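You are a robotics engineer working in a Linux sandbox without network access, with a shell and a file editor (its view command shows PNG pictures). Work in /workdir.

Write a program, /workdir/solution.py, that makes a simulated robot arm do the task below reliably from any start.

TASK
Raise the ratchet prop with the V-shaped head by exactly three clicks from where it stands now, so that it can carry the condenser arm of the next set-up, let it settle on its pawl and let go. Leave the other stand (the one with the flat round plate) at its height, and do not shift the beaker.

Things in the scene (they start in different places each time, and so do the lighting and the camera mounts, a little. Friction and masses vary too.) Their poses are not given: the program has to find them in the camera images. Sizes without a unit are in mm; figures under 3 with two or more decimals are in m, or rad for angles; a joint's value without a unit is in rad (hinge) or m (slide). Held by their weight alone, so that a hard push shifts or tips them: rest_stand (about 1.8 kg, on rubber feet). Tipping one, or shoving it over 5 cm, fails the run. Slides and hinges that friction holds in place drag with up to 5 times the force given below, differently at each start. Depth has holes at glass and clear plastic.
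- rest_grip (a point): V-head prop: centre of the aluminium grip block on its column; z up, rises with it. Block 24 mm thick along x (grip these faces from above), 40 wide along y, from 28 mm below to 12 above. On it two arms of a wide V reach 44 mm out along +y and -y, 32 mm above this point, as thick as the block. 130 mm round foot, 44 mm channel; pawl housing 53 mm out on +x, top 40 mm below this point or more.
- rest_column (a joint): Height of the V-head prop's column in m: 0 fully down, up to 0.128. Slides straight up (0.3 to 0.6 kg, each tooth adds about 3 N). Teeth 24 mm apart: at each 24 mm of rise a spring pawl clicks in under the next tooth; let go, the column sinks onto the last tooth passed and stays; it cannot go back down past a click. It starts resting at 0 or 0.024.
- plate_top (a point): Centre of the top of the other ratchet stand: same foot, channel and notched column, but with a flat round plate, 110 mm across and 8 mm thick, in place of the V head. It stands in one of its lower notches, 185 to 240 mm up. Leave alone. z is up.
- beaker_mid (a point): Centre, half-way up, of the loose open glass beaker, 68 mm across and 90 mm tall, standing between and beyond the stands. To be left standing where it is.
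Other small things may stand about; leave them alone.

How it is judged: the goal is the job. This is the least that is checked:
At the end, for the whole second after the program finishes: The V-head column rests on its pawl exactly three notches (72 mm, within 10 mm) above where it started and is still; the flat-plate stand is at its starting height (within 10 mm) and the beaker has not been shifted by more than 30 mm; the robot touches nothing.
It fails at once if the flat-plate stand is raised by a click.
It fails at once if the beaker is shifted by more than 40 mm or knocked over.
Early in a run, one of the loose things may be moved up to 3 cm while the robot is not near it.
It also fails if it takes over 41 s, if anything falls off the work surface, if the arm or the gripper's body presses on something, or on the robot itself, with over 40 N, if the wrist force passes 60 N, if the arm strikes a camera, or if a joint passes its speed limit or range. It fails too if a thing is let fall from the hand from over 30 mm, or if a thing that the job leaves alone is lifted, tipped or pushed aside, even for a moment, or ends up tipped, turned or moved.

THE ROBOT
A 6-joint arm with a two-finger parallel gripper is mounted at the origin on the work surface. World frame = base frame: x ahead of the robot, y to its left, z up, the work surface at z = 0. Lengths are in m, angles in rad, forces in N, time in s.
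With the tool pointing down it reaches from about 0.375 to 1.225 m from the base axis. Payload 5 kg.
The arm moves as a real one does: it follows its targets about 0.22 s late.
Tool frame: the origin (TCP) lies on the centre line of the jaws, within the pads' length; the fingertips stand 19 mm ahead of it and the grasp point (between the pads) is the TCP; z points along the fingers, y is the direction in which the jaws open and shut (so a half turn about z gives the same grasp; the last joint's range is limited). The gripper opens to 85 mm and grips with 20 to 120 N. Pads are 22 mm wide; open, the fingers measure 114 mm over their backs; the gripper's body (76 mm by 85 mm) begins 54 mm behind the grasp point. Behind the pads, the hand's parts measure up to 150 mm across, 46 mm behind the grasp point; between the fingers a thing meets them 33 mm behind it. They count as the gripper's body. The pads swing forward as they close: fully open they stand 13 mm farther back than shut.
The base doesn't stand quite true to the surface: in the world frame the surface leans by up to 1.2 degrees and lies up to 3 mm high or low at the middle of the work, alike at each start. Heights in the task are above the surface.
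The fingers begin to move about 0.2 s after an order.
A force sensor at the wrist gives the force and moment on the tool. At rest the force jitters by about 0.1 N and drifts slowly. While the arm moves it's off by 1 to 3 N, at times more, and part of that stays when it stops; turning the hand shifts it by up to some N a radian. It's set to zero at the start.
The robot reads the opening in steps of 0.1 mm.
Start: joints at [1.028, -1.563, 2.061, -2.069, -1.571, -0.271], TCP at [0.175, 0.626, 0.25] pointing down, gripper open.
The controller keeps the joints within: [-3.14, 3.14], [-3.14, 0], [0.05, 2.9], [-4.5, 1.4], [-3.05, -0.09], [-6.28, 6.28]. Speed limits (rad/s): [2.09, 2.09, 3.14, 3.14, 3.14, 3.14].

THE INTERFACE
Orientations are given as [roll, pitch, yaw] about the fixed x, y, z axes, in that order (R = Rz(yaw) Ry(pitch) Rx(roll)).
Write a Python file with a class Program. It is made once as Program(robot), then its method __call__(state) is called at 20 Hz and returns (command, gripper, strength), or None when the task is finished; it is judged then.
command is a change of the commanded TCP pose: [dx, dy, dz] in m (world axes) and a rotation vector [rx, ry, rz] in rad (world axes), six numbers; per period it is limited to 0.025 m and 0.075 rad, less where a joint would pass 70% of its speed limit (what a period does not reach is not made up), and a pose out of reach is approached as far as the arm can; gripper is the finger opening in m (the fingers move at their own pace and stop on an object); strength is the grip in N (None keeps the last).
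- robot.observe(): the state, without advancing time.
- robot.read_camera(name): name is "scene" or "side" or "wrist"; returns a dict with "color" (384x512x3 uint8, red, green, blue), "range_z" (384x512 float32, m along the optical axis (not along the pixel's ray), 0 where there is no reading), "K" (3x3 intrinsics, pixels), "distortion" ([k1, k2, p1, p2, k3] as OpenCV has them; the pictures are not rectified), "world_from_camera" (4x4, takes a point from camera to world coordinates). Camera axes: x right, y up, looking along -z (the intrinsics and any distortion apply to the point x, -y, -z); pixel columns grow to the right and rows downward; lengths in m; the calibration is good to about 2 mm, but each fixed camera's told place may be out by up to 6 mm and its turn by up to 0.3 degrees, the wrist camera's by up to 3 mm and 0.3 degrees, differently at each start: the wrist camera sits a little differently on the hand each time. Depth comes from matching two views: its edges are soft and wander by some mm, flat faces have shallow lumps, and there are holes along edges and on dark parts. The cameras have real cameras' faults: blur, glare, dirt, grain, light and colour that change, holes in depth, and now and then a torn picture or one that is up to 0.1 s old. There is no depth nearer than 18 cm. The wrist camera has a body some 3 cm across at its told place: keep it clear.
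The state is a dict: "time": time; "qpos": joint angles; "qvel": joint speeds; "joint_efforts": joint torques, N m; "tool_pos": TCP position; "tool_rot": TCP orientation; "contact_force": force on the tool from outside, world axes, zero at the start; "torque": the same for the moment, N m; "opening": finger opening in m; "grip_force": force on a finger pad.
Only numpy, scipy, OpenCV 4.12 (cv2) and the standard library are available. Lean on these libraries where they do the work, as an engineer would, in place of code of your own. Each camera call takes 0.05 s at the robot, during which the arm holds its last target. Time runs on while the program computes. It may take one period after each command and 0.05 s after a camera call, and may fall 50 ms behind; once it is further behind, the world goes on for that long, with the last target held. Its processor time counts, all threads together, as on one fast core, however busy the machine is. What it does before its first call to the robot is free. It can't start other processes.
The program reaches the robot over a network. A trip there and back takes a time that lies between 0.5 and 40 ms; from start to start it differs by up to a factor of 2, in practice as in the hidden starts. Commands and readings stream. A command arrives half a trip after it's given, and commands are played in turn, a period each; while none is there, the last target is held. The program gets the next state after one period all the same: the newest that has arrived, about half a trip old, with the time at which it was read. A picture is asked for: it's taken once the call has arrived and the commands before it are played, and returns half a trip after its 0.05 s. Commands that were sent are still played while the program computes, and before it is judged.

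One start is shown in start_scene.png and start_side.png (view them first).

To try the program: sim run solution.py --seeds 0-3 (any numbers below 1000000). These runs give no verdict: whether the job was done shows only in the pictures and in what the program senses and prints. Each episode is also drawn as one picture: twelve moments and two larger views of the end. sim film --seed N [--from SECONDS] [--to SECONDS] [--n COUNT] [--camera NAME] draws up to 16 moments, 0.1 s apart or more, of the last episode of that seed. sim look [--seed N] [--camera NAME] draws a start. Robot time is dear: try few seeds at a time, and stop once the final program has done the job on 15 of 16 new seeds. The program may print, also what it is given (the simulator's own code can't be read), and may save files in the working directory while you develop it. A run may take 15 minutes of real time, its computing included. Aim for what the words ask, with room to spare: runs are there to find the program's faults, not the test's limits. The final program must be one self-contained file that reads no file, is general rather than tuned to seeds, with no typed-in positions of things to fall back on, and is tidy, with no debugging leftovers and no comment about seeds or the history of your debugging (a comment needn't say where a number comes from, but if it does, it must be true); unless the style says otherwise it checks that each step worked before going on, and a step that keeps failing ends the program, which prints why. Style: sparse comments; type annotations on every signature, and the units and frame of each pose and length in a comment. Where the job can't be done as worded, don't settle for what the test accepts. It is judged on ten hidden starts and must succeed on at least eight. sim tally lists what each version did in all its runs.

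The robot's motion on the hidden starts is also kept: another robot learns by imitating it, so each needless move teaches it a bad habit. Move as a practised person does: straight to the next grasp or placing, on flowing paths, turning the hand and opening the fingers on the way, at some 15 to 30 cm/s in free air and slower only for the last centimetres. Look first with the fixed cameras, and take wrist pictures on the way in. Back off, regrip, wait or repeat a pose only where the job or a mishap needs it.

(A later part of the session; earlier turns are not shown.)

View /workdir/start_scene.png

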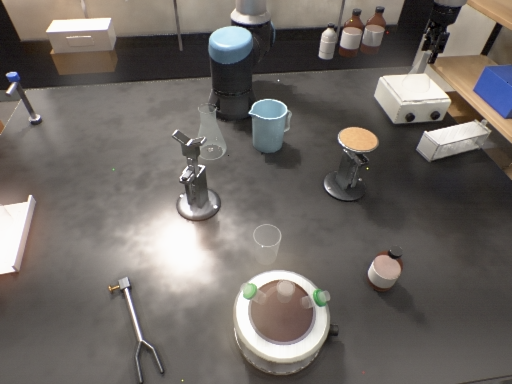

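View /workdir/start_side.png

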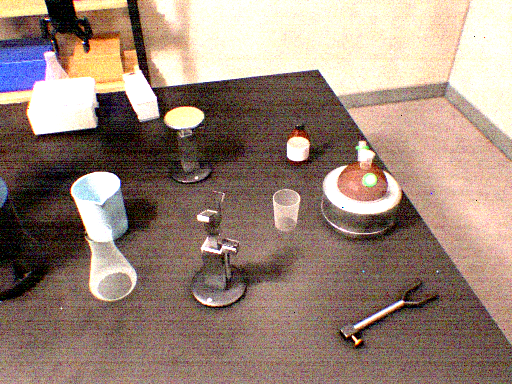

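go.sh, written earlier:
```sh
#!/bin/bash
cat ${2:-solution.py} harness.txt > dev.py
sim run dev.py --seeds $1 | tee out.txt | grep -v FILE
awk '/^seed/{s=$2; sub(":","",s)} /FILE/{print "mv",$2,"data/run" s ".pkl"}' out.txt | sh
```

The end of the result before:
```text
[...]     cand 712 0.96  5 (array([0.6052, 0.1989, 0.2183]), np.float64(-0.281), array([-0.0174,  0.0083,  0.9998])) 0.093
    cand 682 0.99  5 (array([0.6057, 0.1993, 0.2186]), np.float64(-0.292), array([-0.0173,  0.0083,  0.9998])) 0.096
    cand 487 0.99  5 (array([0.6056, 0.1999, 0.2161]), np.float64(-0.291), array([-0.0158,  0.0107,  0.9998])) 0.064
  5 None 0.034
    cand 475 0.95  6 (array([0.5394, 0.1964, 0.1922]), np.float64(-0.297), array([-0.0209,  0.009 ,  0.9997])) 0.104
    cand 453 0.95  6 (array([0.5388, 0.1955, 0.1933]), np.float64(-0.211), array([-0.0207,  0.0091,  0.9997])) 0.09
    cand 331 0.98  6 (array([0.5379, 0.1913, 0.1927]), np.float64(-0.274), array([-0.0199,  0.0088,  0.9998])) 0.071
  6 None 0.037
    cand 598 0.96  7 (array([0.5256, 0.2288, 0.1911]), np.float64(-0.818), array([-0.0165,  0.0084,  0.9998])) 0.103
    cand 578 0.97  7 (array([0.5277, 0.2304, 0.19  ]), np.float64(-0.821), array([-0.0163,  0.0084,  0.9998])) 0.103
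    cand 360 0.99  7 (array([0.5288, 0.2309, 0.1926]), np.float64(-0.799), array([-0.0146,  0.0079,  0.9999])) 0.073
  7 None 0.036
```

```bash
cd /workdir; ./go.sh 2-4; cat > tr.py <<'E'
import pickle,sys,numpy as np,solution as S
np.set_printoptions(precision=1,suppress=True,linewidth=200,sign=' ',floatmode='fixed')
d=pickle.load(open(f'data/run{sys.argv[1]}.pkl','rb'));h=S.Head(*d['head']);R=h.axes().as_matrix()
pl=None
for st,a,c in d['log']:
    v=0 if pl is None else np.linalg.norm(st['tool_pos']-pl['tool_pos'])/max(st['time']-pl['time'],1e-3);pl=st
    if len(sys.argv)>2 and not float(sys.argv[2])<=st['time']<=float(sys.argv[3]): continue
    print('%.2f'%st['time'],h.local(c)*1e3,h.local(st['tool_pos'])*1e3,'v%.2f'%v,'F',st['contact_force']@R,'T',st['torque']@R*100,'o%.1f g%.0f'%(st['opening']*1e3,st['grip_force']))
E
python3 tr.py 2; ls pics
```

```text
seed 2: ran (12.52 s, 0.07 s of it while the program computed)
  peaks (forces smoothed over 0.04 s; joint_speed as a share of its limit): {'wrist_N': 14.57, 'joint_speed': 0.27}
  printed:
    seen (array([0.014 , 0.0045, 0.0018]), np.float64(-0.08232671841154282))
    seen (array([0.0147, 0.0042, 0.0017]), np.float64(-0.07056300671222981))
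    seen (array([0.0124, 0.0066, 0.0014]), np.float64(-0.07692232870673443))
    final Head(position=array([0.4957, 0.195 , 0.2856]), yaw=np.float64(-0.7640410135966249), up=array([-0.0206,  0.0053,  0.9998])) [-0.0023  0.0023  0.0717]
seed 3: ran (13.82 s, 0.07 s of it while the program computed)
  peaks (forces smoothed over 0.04 s; joint_speed as a share of its limit): {'wrist_N': 13.27, 'joint_speed': 0.4}
  printed:
    seen None
    seen None
    seen None
    final Head(position=array([ 0.4506, -0.2396,  0.2695]), yaw=np.float64(0.18419513065428128), up=array([-0.0192,  0.012 ,  0.9997])) [-0.0018 -0.0033  0.0814]
seed 4: ran (14.07 s, 0.06 s of it while the program computed)
  peaks (forces smoothed over 0.04 s; joint_speed as a share of its limit): {'wrist_N': 11.57, 'joint_speed': 0.39}
  printed:
    seen None
    seen None
    seen None
    final None None
seed 2 drawn, picture: /workdir/pics/film_11_2.png
seed 3 drawn, picture: /workdir/pics/film_11_3.png
seed 4 drawn, picture: /workdir/pics/film_11_4.png
3 run
0.00 [-530.3   96.8   46.4] [-531.4   97.0   45.3] v0.00 F [ 0.0  0.0  0.0] T [-0.1  0.1  0.1] o85.4 g0
0.23 [-528.2   96.4   48.5] [-531.4   97.1   45.3] v0.00 F [-0.2 -0.1 -0.1] T [-0.2 -1.1  0.1] o85.4 g0
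0.28 [-525.0   95.8   51.6] [-531.3   97.1   45.3] v0.00 F [-0.2 -0.1  0.1] T [-0.4  1.4 -0.2] o85.4 g0
0.33 [-520.8   94.9   55.7] [-531.1   97.0   45.5] v0.01 F [-0.4  0.2 -0.2] T [ 1.5  4.0 -1.1] o85.4 g0
0.38 [-515.3   93.9   60.7] [-530.5   96.8   46.1] v0.02 F [-0.6  0.0 -1.2] T [ 0.8  4.9  0.0] o85.4 g0
0.42 [-508.7   92.5   66.7] [-529.2   96.6   47.3] v0.04 F [-0.7 -0.4 -1.2] T [ 2.5  7.8  0.6] o80.9 g0
0.47 [-500.9   91.0   73.5] [-527.1   96.1   49.3] v0.06 F [-0.7  0.9 -1.1] T [ 1.4  6.8  1.0] o74.4 g0
0.53 [-491.8   89.1   81.1] [-524.1   95.5   52.1] v0.08 F [-0.4 -0.2 -1.0] T [ 0.8  8.1 -0.3] o67.5 g0
0.57 [-481.3   87.0   89.4] [-520.1   94.8   55.9] v0.11 F [-0.9  0.8 -0.1] T [ 1.4  9.5  1.6] o66.0 g0
0.62 [-470.2   84.8   97.6] [-515.0   93.8   60.6] v0.14 F [-1.8  0.2 -0.1] T [ 0.7  9.1  0.1] o66.0 g0
0.68 [-458.8   82.5  105.4] [-508.8   92.7   66.1] v0.17 F [-1.3  0.8 -1.1] T [ 1.6 10.2 -1.1] o66.0 g0
0.72 [-447.2   80.1  112.8] [-501.3   91.3   72.5] v0.20 F [-0.6 -0.3  0.1] T [ 0.9 10.8 -0.7] o66.0 g0
0.78 [-435.3   77.7  119.8] [-492.7   89.7   79.5] v0.22 F [-0.0 -0.8  0.5] T [ 1.8  8.5  0.1] o66.0 g0
0.82 [-423.2   75.2  126.3] [-483.2   88.0   86.9] v0.24 F [ 0.1  0.7  1.5] T [ 0.8  7.7 -1.3] o66.0 g0
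0.88 [-410.8   72.6  132.4] [-473.0   86.1   94.5] v0.26 F [ 1.6  1.2  0.7] T [ 2.1  6.3 -0.3] o66.0 g0
0.93 [-398.2   70.0  137.9] [-462.2   84.0  101.9] v0.27 F [-0.3 -0.2  1.2] T [ 0.6  5.2 -0.3] o66.0 g0
0.97 [-385.4   67.4  143.0] [-451.0   81.8  109.2] v0.27 F [-0.4  0.2  2.7] T [ 0.6  4.0  0.9] o66.0 g0
1.02 [-372.4   64.7  147.5] [-439.4   79.5  116.2] v0.27 F [ 0.3  0.1  1.3] T [-0.8  3.2  0.1] o66.0 g0
1.07 [-359.3   61.9  151.4] [-427.5   77.1  122.8] v0.28 F [ 0.4 -1.0  0.7] T [ 1.5  2.8 -1.0] o66.0 g0
1.12 [-346.0   59.2  154.8] [-415.3   74.6  128.9] v0.28 F [-0.1  0.1  0.8] T [ 0.4  2.9  0.4] o66.0 g0
1.18 [-332.6   56.4  157.6] [-402.8   72.1  134.6] v0.28 F [-0.7 -1.7 -0.0] T [ 0.6  1.7 -0.8] o66.0 g0
1.23 [-319.0   53.5  159.8] [-390.1   69.5  139.8] v0.28 F [ 0.2 -2.4  0.4] T [-0.8  1.9 -0.7] o66.0 g0
1.27 [-305.4   50.6  161.4] [-377.3   66.8  144.5] v0.28 F [ 0.4 -2.5  1.8] T [-0.6  3.4 -0.7] o66.0 g0
1.32 [-291.8   47.7  162.4] [-364.2   64.1  148.6] v0.28 F [ 0.8 -1.6 -1.0] T [-1.9  3.0 -0.6] o66.0 g0
1.38 [-278.1   44.8  162.9] [-351.0   61.4  152.2] v0.28 F [ 0.7 -1.5 -1.4] T [-1.3  2.0  0.4] o66.0 g0
1.43 [-264.4   41.9  162.8] [-337.7   58.6  155.2] v0.28 F [ 1.0 -1.3 -1.9] T [-0.4  3.2 -0.8] o66.0 g0
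1.48 [-250.7   39.0  162.6] [-324.3   55.7  157.7] v0.28 F [ 0.5  0.7 -2.0] T [-1.1  2.4 -1.6] o66.0 g0
1.52 [-237.0   36.1  162.4] [-310.8   52.9  159.5] v0.28 F [ 0.5  0.7 -2.1] T [-0.3  1.8 -0.9] o66.0 g0
1.57 [-223.3   33.2  162.1] [-297.2   50.0  160.8] v0.28 F [-1.3  0.2  0.6] T [ 0.3  3.1  0.8] o66.0 g0
1.62 [-209.6   30.3  161.9] [-283.6   47.1  161.6] v0.28 F [ 1.0 -0.1 -1.2] T [-1.2  1.4 -0.9] o66.0 g0
1.68 [-195.9   27.4  161.7] [-270.0   44.2  162.0] v0.28 F [ 0.2  0.2 -0.4] T [-0.7  3.9 -1.3] o66.0 g0
1.73 [-182.2   24.4  161.5] [-256.4   41.3  162.2] v0.28 F [ 1.1 -1.1 -1.1] T [-0.6  1.0 -1.1] o66.0 g0
1.77 [-168.6   21.5  161.2] [-242.7   38.4  162.2] v0.28 F [ 0.4 -0.9 -0.5] T [ 0.6  2.9 -2.3] o66.0 g0
1.82 [-154.9   18.6  161.0] [-229.1   35.5  162.1] v0.28 F [ 0.7  0.8 -1.6] T [-2.6  4.1 -0.1] o66.0 g0
1.88 [-141.6   15.8  160.8] [-215.4   32.6  162.0] v0.28 F [ 0.3 -1.2  1.4] T [-3.1  3.4 -1.0] o66.0 g0
1.93 [-129.0   13.1  160.6] [-201.8   29.7  161.8] v0.28 F [-1.3 -2.7  0.7] T [-1.5  2.6 -0.4] o66.0 g0
1.98 [-117.1   10.6  160.4] [-188.1   26.8  161.6] v0.28 F [-2.1 -0.7 -1.5] T [-1.0  2.3 -1.6] o66.0 g0
2.02 [-105.7    8.2  160.2] [-174.5   23.9  161.4] v0.28 F [-2.0 -0.1 -0.4] T [-2.5  3.5 -0.9] o66.0 g0
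2.08 [-95.0   5.9 160.0] [-161.2   21.0  161.1] v0.27 F [ 1.1 -0.0 -1.4] T [-1.9  0.8 -1.6] o66.0 g0
2.12 [-84.7   3.7 159.8] [-148.2   18.2  160.9] v0.27 F [-0.6 -0.5 -0.5] T [-0.0  0.8 -1.0] o66.0 g0
2.17 [-75.0   1.6 159.7] [-135.6   15.5  160.7] v0.26 F [-0.9  0.7 -0.3] T [-1.0 -0.1  0.3] o66.0 g0
2.23 [-65.7  -0.4 159.5] [-123.6   12.9  160.5] v0.25 F [-0.9  0.5 -0.9] T [-2.2 -0.3 -1.1] o66.0 g0
2.27 [-55.5   0.4 159.4] [-112.1   10.4  160.3] v0.24 F [ 1.6 -0.3  0.1] T [-2.0 -0.3 -1.7] o66.0 g0
2.39 [-45.6   1.5 158.6] [-87.7   5.0 159.9] v0.21 F [ 0.1 -1.5  0.0] T [ -4.8 -16.8  -2.6] o66.0 g0
2.44 [-36.6   2.2 157.1] [-79.9   3.3 159.8] v0.16 F [-0.3 -2.1  0.1] T [-6.8 -0.3  0.7] o66.0 g0
2.49 [-28.3   2.3 154.7] [-72.8   2.2 159.6] v0.14 F [-0.7 -1.5  0.0] T [-8.3  9.8 -2.7] o66.0 g0
2.54 [-20.7   2.1 151.3] [-65.3   1.8 159.4] v0.15 F [-0.3 -0.9  1.0] T [-6.0  9.3  0.0] o66.0 g0
2.59 [-14.2   1.6 146.6] [-57.3   1.8 159.0] v0.16 F [-0.4 -0.3  0.7] T [-3.8  4.2  0.4] o66.0 g0
2.64 [ -8.8   1.0 140.9] [-49.0   2.1 158.1] v0.17 F [ 0.2 -1.3 -0.1] T [-0.7  3.6 -1.9] o66.0 g0
2.75 [ -4.8   0.6 134.3] [-31.8   2.3 153.7] v0.16 F [ 0.3 -0.1 -1.5] T [ -1.0 -12.1  -1.2] o66.0 g0
2.80 [ -2.0   0.2 127.2] [-25.7   2.1 151.3] v0.13 F [-0.0 -1.4 -1.4] T [-1.5 -4.5 -3.2] o66.0 g0
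2.85 [ -0.5   0.1 119.8] [-20.5   1.9 148.7] v0.12 F [-0.8 -0.8  0.5] T [-0.6  0.8 -2.6] o66.0 g0
2.90 [   0.2    0.0  112.3] [-15.8   1.7 145.1] v0.12 F [-1.3 -0.7  0.3] T [-1.4  0.4 -1.1] o66.0 g0
2.95 [   0.2    0.1  104.8] [-11.5   1.4 140.5] v0.13 F [ 0.6 -1.4  1.1] T [-2.4 -1.8 -1.4] o66.0 g0
3.07 [  0.2   0.0  97.5] [ -4.4   0.7 126.7] v0.13 F [ 0.0 -0.9 -0.6] T [-1.4 -4.2 -1.7] o66.0 g0
3.12 [  0.1   0.0  90.1] [ -2.7   0.5 121.6] v0.11 F [ 0.3 -0.5 -0.2] T [-4.2 -0.1 -1.1] o66.0 g0
3.17 [  0.1   0.0  82.9] [ -1.6   0.4 116.9] v0.10 F [ 0.8 -0.4  0.7] T [-1.2 -0.0 -0.8] o66.0 g0
3.22 [  0.0   0.0  75.7] [ -0.8   0.3 111.6] v0.11 F [ 1.0 -1.8  0.2] T [-1.3  1.0 -0.3] o66.0 g0
3.27 [  0.0   0.0  68.6] [ -0.4   0.3 105.8] v0.12 F [ 0.1 -1.4  0.0] T [-1.9  1.8  0.2] o66.0 g0
3.32 [  0.0   0.0  61.5] [-0.1  0.3 99.4] v0.13 F [ 1.3 -1.1  0.4] T [-0.8  3.8 -2.2] o66.0 g0
3.37 [  0.0   0.0  54.5] [  0.1   0.3  92.6] v0.13 F [ 0.4 -1.7  0.6] T [-1.1  3.8  0.0] o66.0 g0
3.42 [  0.0   0.0  47.9] [  0.2   0.3  85.7] v0.14 F [-0.1 -0.8  0.7] T [-2.0  4.0 -0.9] o66.0 g0
3.47 [  0.0   0.0  41.8] [  0.2   0.3  78.7] v0.14 F [-1.0 -1.4  0.5] T [-2.3  3.3 -2.3] o66.0 g0
3.52 [  0.0   0.0  36.2] [  0.2   0.3  71.7] v0.14 F [-0.0  0.9  0.9] T [-0.8  1.8 -1.1] o66.0 g0
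3.57 [  0.0   0.0  30.9] [  0.2   0.3  64.7] v0.14 F [-0.4 -0.2  0.3] T [-1.8  2.0  0.8] o66.0 g0
3.62 [  0.0   0.0  26.1] [  0.2   0.2  58.0] v0.14 F [ 0.1 -2.2  0.3] T [-0.8  2.9 -0.9] o66.0 g0
3.67 [  0.0   0.0  21.7] [  0.2   0.2  51.5] v0.13 F [ 0.9 -2.1  0.6] T [-3.1  2.8 -1.6] o66.0 g0
3.72 [  0.0   0.0  17.5] [  0.2   0.2  45.3] v0.12 F [ 0.7 -1.5  0.7] T [ 0.1  3.5 -1.1] o66.0 g0
3.77 [  0.0   0.0  13.9] [  0.1   0.2  39.6] v0.12 F [-1.4 -0.9 -0.1] T [-1.1  3.3 -0.1] o66.0 g0
3.82 [  0.0   0.0  10.8] [  0.1   0.1  34.2] v0.11 F [-0.4 -0.6  0.8] T [-0.4  3.0 -2.8] o66.0 g0
3.87 [ 0.0  0.0  8.2] [  0.2   0.2  29.3] v0.10 F [ 0.1 -1.0  1.0] T [-1.6  1.7 -1.8] o66.0 g0
3.92 [ 0.0  0.0  6.0] [  0.1   0.1  24.6] v0.09 F [-0.5 -0.3  0.3] T [-0.9  4.0 -0.8] o66.0 g0
3.97 [ 0.0  0.0  4.1] [  0.1   0.1  20.4] v0.08 F [-0.1 -0.3 -0.2] T [-2.5  5.3 -0.8] o66.0 g0
4.02 [ 0.0  0.0  2.5] [  0.1   0.1  16.6] v0.08 F [-0.0 -0.3 -0.9] T [-1.2  2.4 -1.3] o66.0 g0
4.07 [ 0.0  0.0  1.1] [  0.0   0.0  13.3] v0.07 F [ 1.3 -0.4 -1.0] T [-2.3  3.4 -0.2] o66.0 g0
4.12 [ 0.0  0.0  0.0] [  0.0   0.0  10.5] v0.06 F [ 0.2 -1.5  0.4] T [-1.8  4.0 -2.5] o66.0 g0
4.17 [ 0.0  0.0  0.0] [ 0.0  0.0  8.0] v0.05 F [-1.2 -1.6 -0.0] T [-0.3  3.9 -2.5] o66.0 g0
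4.22 [ 0.0  0.0  0.0] [ 0.0  0.0  5.8] v0.04 F [-0.1 -0.5 -0.1] T [-0.7  2.6 -1.3] o66.0 g0
4.27 [ 0.0  0.0  0.0] [-0.0 -0.0  4.0] v0.04 F [ 0.4 -0.2 -0.1] T [-2.4  3.8 -1.0] o66.0 g0
4.32 [ 0.0  0.0  0.0] [-0.0 -0.0  2.6] v0.03 F [ 0.0 -0.6  0.1] T [-0.6  2.5 -1.3] o66.0 g0
4.37 [ 0.0  0.0  0.0] [-0.0 -0.0  1.6] v0.02 F [-0.2 -1.0 -0.1] T [-0.6  4.8  0.1] o66.0 g0
4.42 [ 0.0  0.0  0.0] [-0.0 -0.0  1.0] v0.01 F [ 0.2 -1.0  0.1] T [-2.2  2.7 -0.6] o66.0 g0
4.47 [ 0.0  0.0  0.0] [-0.0 -0.0  0.6] v0.01 F [-0.2 -0.5  0.2] T [-2.4  3.4 -2.1] o66.0 g0
4.52 [ 0.0  0.0  0.0] [-0.0  0.0  0.4] v0.00 F [ 0.1 -0.8  0.3] T [-0.9  3.8 -0.7] o66.0 g0
4.57 [ 0.0  0.0  0.0] [ 0.0  0.0  0.2] v0.00 F [ 0.2 -0.5 -0.0] T [ 0.7  2.8 -2.3] o61.4 g0
4.62 [ 0.0  0.0  0.0] [ 0.0  0.0  0.2] v0.00 F [ 0.3 -0.6  0.4] T [-0.7  2.3  0.9] o54.2 g0
4.67 [ 0.0  0.0  0.0] [ 0.0  0.0  0.1] v0.00 F [ 0.2 -0.5  0.3] T [-1.0  2.8  1.1] o46.7 g0
4.72 [ 0.0  0.0  0.0] [-0.0  0.0  0.1] v0.00 F [ 0.3 -0.6  0.3] T [ 0.4  4.1 -0.3] o39.1 g0
4.77 [ 0.0  0.0  0.0] [-0.0  0.0  0.0] v0.00 F [-0.0 -0.5  0.2] T [-1.3  3.4 -0.2] o31.5 g0
4.82 [ 0.0  0.0  0.0] [-0.0  0.0  0.0] v0.00 F [-7.5  0.5  5.8] T [   9.6  186.2    5.6] o24.0 g4
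4.87 [ 0.0  0.0  0.0] [-0.1  0.1  0.2] v0.00 F [-4.5 -1.0  4.5] T [-13.9 126.2  -0.3] o23.2 g61
4.92 [ 0.0  0.0  0.0] [-0.1  0.1  0.1] v0.00 F [-4.3 -0.9  4.5] T [-11.0 121.3   0.7] o23.2 g61
4.97 [ 0.0  0.0  0.0] [-0.1  0.1  0.1] v0.00 F [-4.2 -0.9  4.6] T [-11.7 119.6   1.2] o23.2 g61
5.02 [ 0.0  0.0  0.0] [-0.1  0.1  0.1] v0.00 F [-4.5 -0.8  4.4] T [-12.2 121.6   1.0] o23.2 g61
5.07 [ 0.0  0.0  0.0] [-0.1  0.1  0.1] v0.00 F [-4.3 -1.3  4.4] T [-13.4 120.3   0.5] o23.2 g61
5.12 [ 0.0  0.0  0.0] [-0.1  0.1  0.2] v0.00 F [-4.2 -1.2  4.5] T [ -9.6 119.0  -0.0] o23.2 g61
5.17 [ 0.0  0.0  0.0] [-0.1  0.1  0.1] v0.00 F [-4.2 -1.1  4.4] T [-14.5 119.7  -0.7] o23.2 g61
5.22 [ 0.0  0.0  0.0] [-0.1  0.1  0.1] v0.00 F [-4.5 -1.2  4.4] T [-13.9 120.3   2.0] o23.2 g61
5.27 [ 0.0  0.0  0.0] [-0.1  0.1  0.1] v0.00 F [-4.1 -1.0  4.4] T [-11.6 120.2   0.3] o23.2 g61
5.32 [ 0.0  0.0  0.0] [-0.1  0.1  0.1] v0.00 F [-4.2 -0.8  4.4] T [-11.2 119.2   1.1] o23.2 g61
5.37 [ 0.0  0.0  0.0] [-0.1  0.1  0.2] v0.00 F [-4.3 -1.0  4.4] T [-12.5 118.5   1.6] o23.2 g61
5.42 [ 0.0  0.0  0.0] [-0.1  0.1  0.1] v0.00 F [-4.4 -1.1  4.6] T [-12.7 119.1   0.2] o23.2 g61
5.47 [ 0.0  0.0  0.0] [-0.1  0.1  0.1] v0.00 F [-4.3 -0.9  4.6] T [-14.1 118.7  -0.0] o23.2 g61
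5.52 [ 0.0  0.0  0.0] [-0.1  0.1  0.1] v0.00 F [-4.3 -1.0  4.8] T [-13.2 118.2  -0.2] o23.2 g61
5.57 [ 0.0  0.0  0.0] [-0.1  0.1  0.2] v0.00 F [-4.1 -0.9  4.4] T [-12.1 117.8   1.0] o23.2 g61
5.62 [ 0.0  0.0  0.2] [-0.1  0.1  0.1] v0.00 F [-4.2 -1.1  4.7] T [-14.1 117.0   2.0] o23.2 g61
5.67 [ 0.0  0.0  0.8] [-0.1  0.1  0.1] v0.00 F [-4.1 -1.1  4.5] T [-14.5 120.4   1.5] o23.2 g61
5.72 [ 0.0  0.0  1.7] [-0.1  0.1  0.1] v0.00 F [-4.2 -1.1  4.5] T [-13.5 117.5   1.9] o23.2 g61
5.77 [-0.0 -0.0  3.1] [-0.1  0.1  0.2] v0.00 F [-3.8 -0.9  3.8] T [ -6.4 110.4  -0.5] o23.2 g61
5.82 [-0.0 -0.0  4.8] [-0.1  0.1  0.2] v0.00 F [-3.2 -0.0  0.7] T [ 12.2  87.5   1.8] o23.2 g61
5.87 [-0.0 -0.0  6.8] [-0.2 -0.0  0.4] v0.00 F [-1.8  0.5 -4.0] T [43.7 44.3 -0.0] o23.2 g60
5.92 [-0.0 -0.0  9.2] [-0.3 -0.1  0.8] v0.01 F [-0.3  1.3 -7.4] T [75.3 -5.6  2.3] o23.2 g60
5.97 [-0.0 -0.0 11.9] [-0.3 -0.2  1.6] v0.02 F [-0.7  1.7 -7.5] T [ 83.4 -12.2   1.8] o23.2 g60
6.02 [-0.0 -0.0 14.8] [-0.3 -0.2  2.8] v0.02 F [-0.4  1.9 -7.6] T [ 84.2 -11.2   2.8] o23.2 g60
6.07 [-0.0 -0.0 18.0] [-0.3 -0.2  4.3] v0.03 F [-0.8  1.5 -7.1] T [ 84.2 -11.7   1.5] o23.2 g60
6.12 [-0.0 -0.0 21.4] [-0.3 -0.2  6.2] v0.04 F [-0.4  1.7 -7.9] T [ 84.7 -10.9   2.7] o23.2 g60
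6.17 [-0.0 -0.0 25.0] [-0.3 -0.2  8.4] v0.04 F [-0.4  1.8 -7.4] T [84.2 -7.7  1.0] o23.2 g60
6.22 [-0.0 -0.0 28.7] [-0.3 -0.2 10.8] v0.05 F [  0.4   1.5 -10.0] T [ 81.5 -24.4   2.8] o23.2 g59
6.27 [-0.0 -0.0 32.6] [-0.4 -0.2 13.5] v0.05 F [  1.4   0.9 -10.2] T [ 89.7 -31.6   3.6] o23.2 g59
6.32 [-0.0 -0.0 36.5] [-0.4 -0.2 16.5] v0.06 F [ 0.1  1.6 -9.9] T [ 86.9 -27.4   3.0] o23.2 g59
6.37 [-0.0 -0.0 40.5] [-0.3 -0.2 19.8] v0.07 F [-1.3  2.7 -8.2] T [89.6 -5.1  1.1] o23.2 g60
6.42 [-0.0 -0.0 44.5] [-0.3 -0.2 23.3] v0.07 F [-0.5  1.5 -7.2] T [ 86.0   4.3   1.2] o23.2 g60
6.47 [-0.0 -0.0 48.4] [-0.3 -0.1 26.9] v0.07 F [-0.6  2.4 -7.3] T [76.6 -1.8  0.1] o23.2 g60
6.52 [-0.0 -0.0 52.3] [-0.3 -0.1 30.6] v0.07 F [ 0.2  1.4 -7.8] T [79.8 -2.4  2.2] o23.2 g60
6.57 [-0.0 -0.0 56.0] [-0.3 -0.1 34.4] v0.08 F [  0.5   2.1 -10.3] T [ 76.5 -12.3   3.2] o23.2 g60
6.62 [-0.0 -0.0 59.6] [-0.3 -0.2 38.2] v0.07 F [  0.9   0.3 -11.2] T [ 80.7 -30.3   4.2] o23.2 g59
6.67 [-0.0 -0.0 63.0] [-0.3 -0.2 42.0] v0.08 F [-0.0  0.6 -9.5] T [ 87.7 -21.5   2.1] o23.2 g60
6.72 [-0.0 -0.0 66.2] [-0.2 -0.1 45.9] v0.08 F [ 0.2  2.9 -8.6] T [83.2 -4.0  2.0] o23.2 g60
6.77 [-0.0 -0.0 69.1] [-0.2 -0.1 49.8] v0.08 F [ 0.1  2.8 -7.5] T [ 74.9   5.7   1.6] o23.2 g60
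6.82 [-0.0 -0.0 71.8] [-0.3 -0.1 53.5] v0.07 F [ 0.5  3.1 -7.0] T [76.3 -3.3  1.1] o23.2 g60
6.87 [-0.0 -0.0 74.2] [-0.2 -0.1 57.1] v0.07 F [ 0.1  2.0 -6.8] T [78.0 -3.6  1.0] o23.2 g60
6.92 [-0.0 -0.0 76.2] [-0.3 -0.2 60.4] v0.07 F [ 0.4  1.1 -8.8] T [ 76.1 -25.7   1.7] o23.2 g60
6.97 [-0.0 -0.0 77.9] [-0.3 -0.2 63.6] v0.06 F [ 0.6  1.3 -9.9] T [ 78.7 -31.9   2.8] o23.2 g60
7.02 [-0.0 -0.0 79.3] [-0.3 -0.2 66.6] v0.06 F [ 0.3  2.0 -7.8] T [ 83.0 -14.4   1.4] o23.2 g60
7.07 [-0.0 -0.0 80.2] [-0.3 -0.1 69.4] v0.06 F [-0.5  1.6 -7.4] T [79.6 -4.2  0.9] o23.2 g60
7.12 [-0.0 -0.0 80.8] [-0.2 -0.1 71.9] v0.05 F [-0.0  2.4 -5.3] T [ 80.1   7.7   1.2] o23.2 g60
7.17 [-0.0 -0.0 81.0] [-0.2 -0.1 74.1] v0.04 F [-0.1  1.9 -7.1] T [72.7 -3.0 -0.1] o23.2 g60
7.22 [-0.0 -0.0 81.0] [-0.2 -0.1 75.8] v0.04 F [-0.3  1.7 -7.1] T [ 76.5 -10.2   0.8] o23.2 g60
7.27 [-0.0 -0.0 81.0] [-0.2 -0.1 77.3] v0.03 F [ 0.1  1.0 -6.4] T [76.3 -8.4  1.4] o23.2 g60
7.32 [-0.0 -0.0 81.0] [-0.2 -0.1 78.4] v0.02 F [-0.7  0.6 -7.2] T [77.1 -7.7 -0.3] o23.2 g60
7.37 [-0.0 -0.0 81.0] [-0.2 -0.1 79.2] v0.01 F [-0.5  1.3 -7.0] T [ 78.9 -10.5   1.2] o23.2 g60
7.42 [-0.0 -0.0 81.0] [-0.2 -0.1 79.7] v0.01 F [ 0.1  1.5 -7.3] T [ 78.9 -12.6  -0.4] o23.2 g60
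7.47 [-0.0 -0.0 81.0] [-0.2 -0.1 80.0] v0.01 F [-0.1  1.5 -7.1] T [ 80.3 -13.6   1.4] o23.2 g60
7.52 [-0.0 -0.0 81.0] [-0.2 -0.1 80.2] v0.00 F [ 0.0  1.7 -7.3] T [ 80.5 -17.4   2.5] o23.2 g60
7.57 [-0.0 -0.0 81.0] [-0.2 -0.1 80.3] v0.00 F [ 0.0  1.6 -7.1] T [ 83.6 -22.1   2.3] o23.2 g60
7.62 [-0.0 -0.0 81.0] [-0.2 -0.1 80.4] v0.00 F [ 0.3  1.5 -7.2] T [ 85.5 -22.6   1.7] o23.2 g60
7.67 [-0.0 -0.0 80.9] [-0.2 -0.1 80.4] v0.00 F [ 0.0  1.7 -7.1] T [ 82.9 -21.3  -0.6] o23.2 g60
7.72 [-0.0 -0.0 80.7] [-0.2 -0.1 80.5] v0.00 F [ 0.1  1.7 -7.4] T [ 83.9 -23.5   2.2] o23.2 g60
7.77 [-0.0 -0.0 80.5] [-0.2 -0.1 80.5] v0.00 F [ 0.1  1.7 -7.3] T [ 84.0 -22.7   1.0] o23.2 g60
7.82 [-0.0 -0.0 80.2] [-0.2 -0.1 80.5] v0.00 F [ 0.0  1.8 -6.7] T [ 84.7 -17.8   1.5] o23.2 g60
7.87 [-0.0 -0.0 79.8] [-0.2 -0.1 80.5] v0.00 F [-0.5  1.6 -5.8] T [84.6 -8.2  1.6] o23.2 g60
7.92 [-0.0 -0.0 79.4] [-0.2 -0.1 80.4] v0.00 F [-0.7  1.5 -4.2] T [ 84.4   6.7   1.9] o23.2 g60
7.97 [-0.0 -0.0 79.0] [-0.1 -0.0 80.4] v0.00 F [-0.9  1.8 -2.6] T [ 81.7  22.2   0.7] o23.2 g61
8.02 [-0.0 -0.0 78.5] [-0.1  0.0 80.3] v0.00 F [-1.2  1.5 -2.6] T [ 77.9  26.4   0.9] o23.2 g61
8.07 [-0.0 -0.0 78.0] [-0.1  0.1 80.0] v0.01 F [-1.5  1.8 -2.5] T [ 77.1  26.4   0.1] o23.2 g61
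8.12 [-0.0 -0.0 77.4] [-0.1  0.1 79.7] v0.01 F [-1.2  1.9 -2.4] T [ 77.3  26.9   2.5] o23.2 g61
8.17 [-0.0 -0.0 76.9] [-0.1  0.0 79.3] v0.01 F [-0.8  1.5 -2.6] T [ 75.2  27.1   0.4] o23.2 g61
8.22 [-0.0 -0.0 76.3] [-0.1  0.1 78.9] v0.01 F [-1.1  1.5 -2.7] T [77.1 24.1 -1.6] o23.2 g61
8.27 [-0.0 -0.0 75.7] [-0.1  0.0 78.5] v0.01 F [-1.5  1.7 -2.8] T [ 78.5  25.8   0.3] o23.2 g61
8.32 [-0.0 -0.0 75.1] [-0.1  0.0 78.0] v0.01 F [-1.2  1.8 -2.7] T [ 75.8  24.8   0.1] o23.2 g61
8.37 [-0.0 -0.0 74.6] [-0.1  0.0 77.5] v0.01 F [-1.3  1.6 -2.6] T [ 76.0  24.7   0.1] o23.2 g61
8.42 [-0.0 -0.0 74.0] [-0.1  0.0 76.9] v0.01 F [-0.8  1.7 -2.7] T [ 78.2  24.5   0.2] o23.2 g61
8.47 [-0.0 -0.0 73.5] [-0.1  0.0 76.4] v0.01 F [-0.4  1.9 -2.6] T [ 77.0  24.7   1.3] o23.2 g61
8.52 [-0.0 -0.0 73.0] [-0.1  0.0 75.8] v0.01 F [-0.7  1.5 -2.5] T [ 76.4  24.3   1.0] o23.2 g61
8.57 [-0.0 -0.0 72.6] [-0.1  0.0 75.2] v0.01 F [-0.7  1.7 -2.9] T [76.6 22.4 -1.5] o23.2 g61
8.62 [-0.0 -0.0 72.2] [-0.1  0.0 74.7] v0.01 F [-1.0  1.4 -3.1] T [77.1 20.9 -0.5] o23.2 g61
8.67 [-0.0 -0.0 71.8] [-0.1  0.0 74.1] v0.01 F [-0.9  1.8 -2.7] T [75.6 21.0 -0.2] o23.2 g61
8.72 [-0.0 -0.0 71.5] [-0.1  0.0 73.6] v0.01 F [-0.8  1.8 -3.0] T [ 77.2  20.1   1.1] o23.2 g61
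8.77 [-0.0 -0.0 71.3] [-0.1  0.0 73.2] v0.01 F [-0.9  1.5 -3.0] T [ 75.2  20.8   1.2] o23.2 g61
8.82 [-0.0 -0.0 71.1] [-0.1  0.0 72.7] v0.01 F [-0.5  1.6 -2.7] T [76.2 20.9 -0.6] o23.2 g61
8.87 [-0.0 -0.0 71.0] [-0.1  0.1 72.4] v0.01 F [-1.7  1.7  1.7] T [ 74.1  46.6   1.3] o23.2 g61
8.92 [-0.0 -0.0 71.0] [-0.0  0.2 72.2] v0.00 F [-2.9  0.8  4.5] T [51.1 88.4 -0.8] o23.2 g61
8.97 [-0.0 -0.0 71.0] [  0.0   0.3  72.1] v0.00 F [-3.9  0.3  7.1] T [  28.3  119.5    0.6] o23.2 g62
9.02 [-0.0 -0.0 71.0] [  0.1   0.3  72.0] v0.00 F [-4.4 -0.5  9.5] T [   5.1  140.5    0.9] o23.2 g62
9.07 [-0.0 -0.0 71.0] [  0.1   0.4  72.0] v0.00 F [-4.5 -1.0 11.0] T [ -9.3 154.2   2.2] o23.2 g62
9.12 [-0.0 -0.0 71.0] [  0.1   0.4  72.0] v0.00 F [-5.1 -1.0 12.3] T [-19.9 165.2   0.0] o23.2 g62
9.17 [-0.0 -0.0 71.0] [  0.1   0.4  71.9] v0.00 F [-5.2 -1.3 12.6] T [-26.5 171.3   1.3] o23.2 g63
9.22 [-0.0 -0.0 71.0] [  0.2   0.5  71.9] v0.00 F [-5.4 -1.3 12.7] T [-28.6 177.6   0.9] o23.2 g63
9.27 [-0.0 -0.0 71.0] [  0.2   0.5  71.9] v0.00 F [-5.4 -1.5 13.3] T [-33.1 180.0   0.6] o23.2 g63
9.32 [-0.0 -0.0 71.0] [  0.2   0.5  71.9] v0.00 F [-5.5 -1.7 13.2] T [-35.0 181.7   1.6] o23.2 g63
9.37 [-0.0 -0.0 71.0] [  0.2   0.5  71.9] v0.00 F [-5.6 -1.6 13.2] T [-35.6 182.5   1.5] o23.2 g63
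9.42 [-0.0 -0.0 71.0] [  0.2   0.5  71.9] v0.00 F [-5.5 -1.8 13.3] T [-34.7 182.2  -0.2] o23.2 g63
9.47 [-0.0 -0.0 71.0] [  0.2   0.5  71.9] v0.00 F [-5.6 -1.6 13.4] T [-36.8 182.8   0.3] o23.2 g63
9.52 [-0.0 -0.0 71.0] [  0.2   0.5  71.9] v0.00 F [-5.6 -1.7 13.7] T [-36.6 182.6   0.9] o23.2 g63
9.57 [-0.0 -0.0 71.0] [  0.1   0.5  71.9] v0.00 F [-5.5 -1.4 13.6] T [-36.8 182.1   0.8] o23.2 g63
9.62 [-0.0 -0.0 71.0] [  0.2   0.5  71.9] v0.00 F [-5.5 -1.6 13.4] T [-37.8 182.1   0.9] o23.2 g63
9.67 [-0.0 -0.0 71.0] [  0.2   0.5  71.9] v0.00 F [-5.6 -1.6 13.5] T [-36.0 183.1  -0.2] o23.2 g63
9.72 [-0.0 -0.0 71.0] [  0.1   0.3  71.6] v0.01 F [ 0.7 -0.7  0.3] T [-3.8  3.0 -1.4] o27.9 g0
9.77 [-0.0 -0.0 71.0] [  0.0   0.1  71.2] v0.01 F [ 0.3 -0.7 -0.1] T [-2.4  3.6 -2.3] o35.3 g0
9.82 [-0.0 -0.0 71.0] [-0.0  0.0 71.1] v0.00 F [-0.0 -0.9 -0.3] T [-1.7  3.2 -1.2] o42.6 g0
9.87 [-0.0 -0.0 71.8] [  0.0   0.0  71.0] v0.00 F [-0.0 -0.8  0.2] T [-1.5  3.3 -0.4] o50.1 g0
9.92 [-0.0 -0.0 74.3] [  0.0   0.0  71.0] v0.00 F [ 0.3 -1.0  0.2] T [-1.3  2.8 -0.7] o57.5 g0
9.97 [-0.0 -0.0 78.4] [  0.0   0.0  71.0] v0.00 F [ 0.1 -0.9  0.3] T [-2.1  4.1 -0.6] o64.6 g0
10.02 [-0.0 -0.0 83.9] [-0.0  0.0 71.2] v0.00 F [-0.0 -0.8 -0.1] T [-2.5  3.5 -0.7] o65.9 g0
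10.07 [-0.0 -0.0 90.6] [-0.0 -0.0 71.8] v0.01 F [ 0.2 -1.2  0.2] T [-1.1  3.0 -0.5] o66.0 g0
10.12 [-0.0 -0.0 98.5] [-0.1 -0.1 73.2] v0.03 F [ 0.5 -1.1 -1.1] T [-0.8  2.4 -1.5] o66.0 g0
10.17 [ -0.0  -0.0 107.2] [-0.1 -0.1 75.7] v0.05 F [ 0.5 -0.9 -0.5] T [-1.6  3.5 -0.7] o66.0 g0
10.22 [ -0.0  -0.0 116.4] [-0.1 -0.1 79.4] v0.07 F [ 0.3 -1.1 -0.6] T [-0.2  3.7 -2.1] o66.0 g0
10.27 [ -0.0  -0.0 126.0] [-0.0 -0.0 84.3] v0.10 F [ 1.1 -1.5 -0.3] T [-0.3  4.0 -1.8] o66.0 g0
10.32 [ -0.0  -0.0 135.6] [  0.0   0.0  90.3] v0.12 F [ 0.7 -0.9 -1.7] T [-0.8  4.6 -1.4] o66.0 g0
10.37 [ -0.0  -0.0 144.8] [  0.1   0.1  97.3] v0.14 F [ 0.5 -1.4 -0.2] T [-2.5  5.0 -0.7] o66.0 g0
10.42 [ -0.0  -0.0 153.5] [   0.1    0.1  105.2] v0.16 F [-0.4 -1.7  0.2] T [-0.2  3.3 -1.2] o66.0 g0
10.47 [ -0.0  -0.0 161.4] [   0.2    0.2  113.7] v0.17 F [-0.5 -1.0 -0.3] T [-0.1  2.7 -2.8] o66.0 g0
10.52 [ -0.0  -0.0 168.1] [   0.2    0.3  122.5] v0.18 F [ 0.2  0.3 -0.6] T [-0.8  3.4 -2.3] o66.0 g0
10.57 [ -0.0  -0.0 173.6] [   0.3    0.3  131.4] v0.18 F [-0.1 -0.5 -1.0] T [-1.1  5.2 -0.9] o66.0 g0
10.62 [ -0.0  -0.0 177.7] [   0.3    0.3  140.2] v0.18 F [ 0.4  0.0 -0.5] T [-1.7  4.3 -1.6] o66.0 g0
10.67 [ -0.0  -0.0 180.2] [   0.3    0.3  148.6] v0.17 F [ 0.3 -0.2 -1.0] T [-2.0  4.1 -0.5] o66.0 g0
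10.72 [ -0.0  -0.0 181.0] [   0.3    0.4  156.2] v0.15 F [-0.4  0.5  0.7] T [-2.5  4.0 -1.1] o66.0 g0
10.77 [ -0.0  -0.0 181.0] [   0.3    0.3  163.0] v0.14 F [ 0.3 -0.4  0.3] T [-2.8  3.4 -1.2] o66.0 g0
10.82 [ -0.0  -0.0 181.0] [   0.3    0.3  168.5] v0.11 F [ 0.7 -1.2  1.3] T [-1.1  4.7 -1.9] o66.0 g0
10.87 [ -0.0  -0.0 181.0] [   0.2    0.3  172.8] v0.09 F [ 0.3 -1.3  1.1] T [-0.6  3.5 -1.3] o66.0 g0
10.92 [ -0.0  -0.0 181.0] [   0.2    0.2  175.9] v0.06 F [ 0.0 -1.0  1.5] T [-1.6  5.3 -1.5] o66.0 g0
10.97 [ -0.0  -0.0 181.0] [   0.2    0.2  177.8] v0.04 F [-0.3 -0.6  0.3] T [-1.7  4.3 -0.0] o66.0 g0
11.02 [ -0.0  -0.0 181.0] [   0.1    0.1  179.1] v0.03 F [-0.1 -1.0  0.4] T [-0.3  3.9 -1.3] o66.0 g0
11.07 [ -0.0  -0.0 181.0] [   0.1    0.1  179.8] v0.01 F [-0.1 -1.3  0.5] T [-1.1  4.9 -0.7] o66.0 g0
11.12 [ -0.0  -0.0 181.0] [   0.1    0.1  180.3] v0.01 F [-0.3 -1.0  0.2] T [-2.4  3.2 -0.4] o66.0 g0
11.17 [ -0.0  -0.0 181.0] [   0.0    0.1  180.6] v0.01 F [-0.1 -0.9  0.1] T [-2.0  4.1 -1.8] o66.0 g0
c.png
film_11_2.png
film_11_3.png
film_11_4.png
scene.png
side.png
t.png
w.png
```

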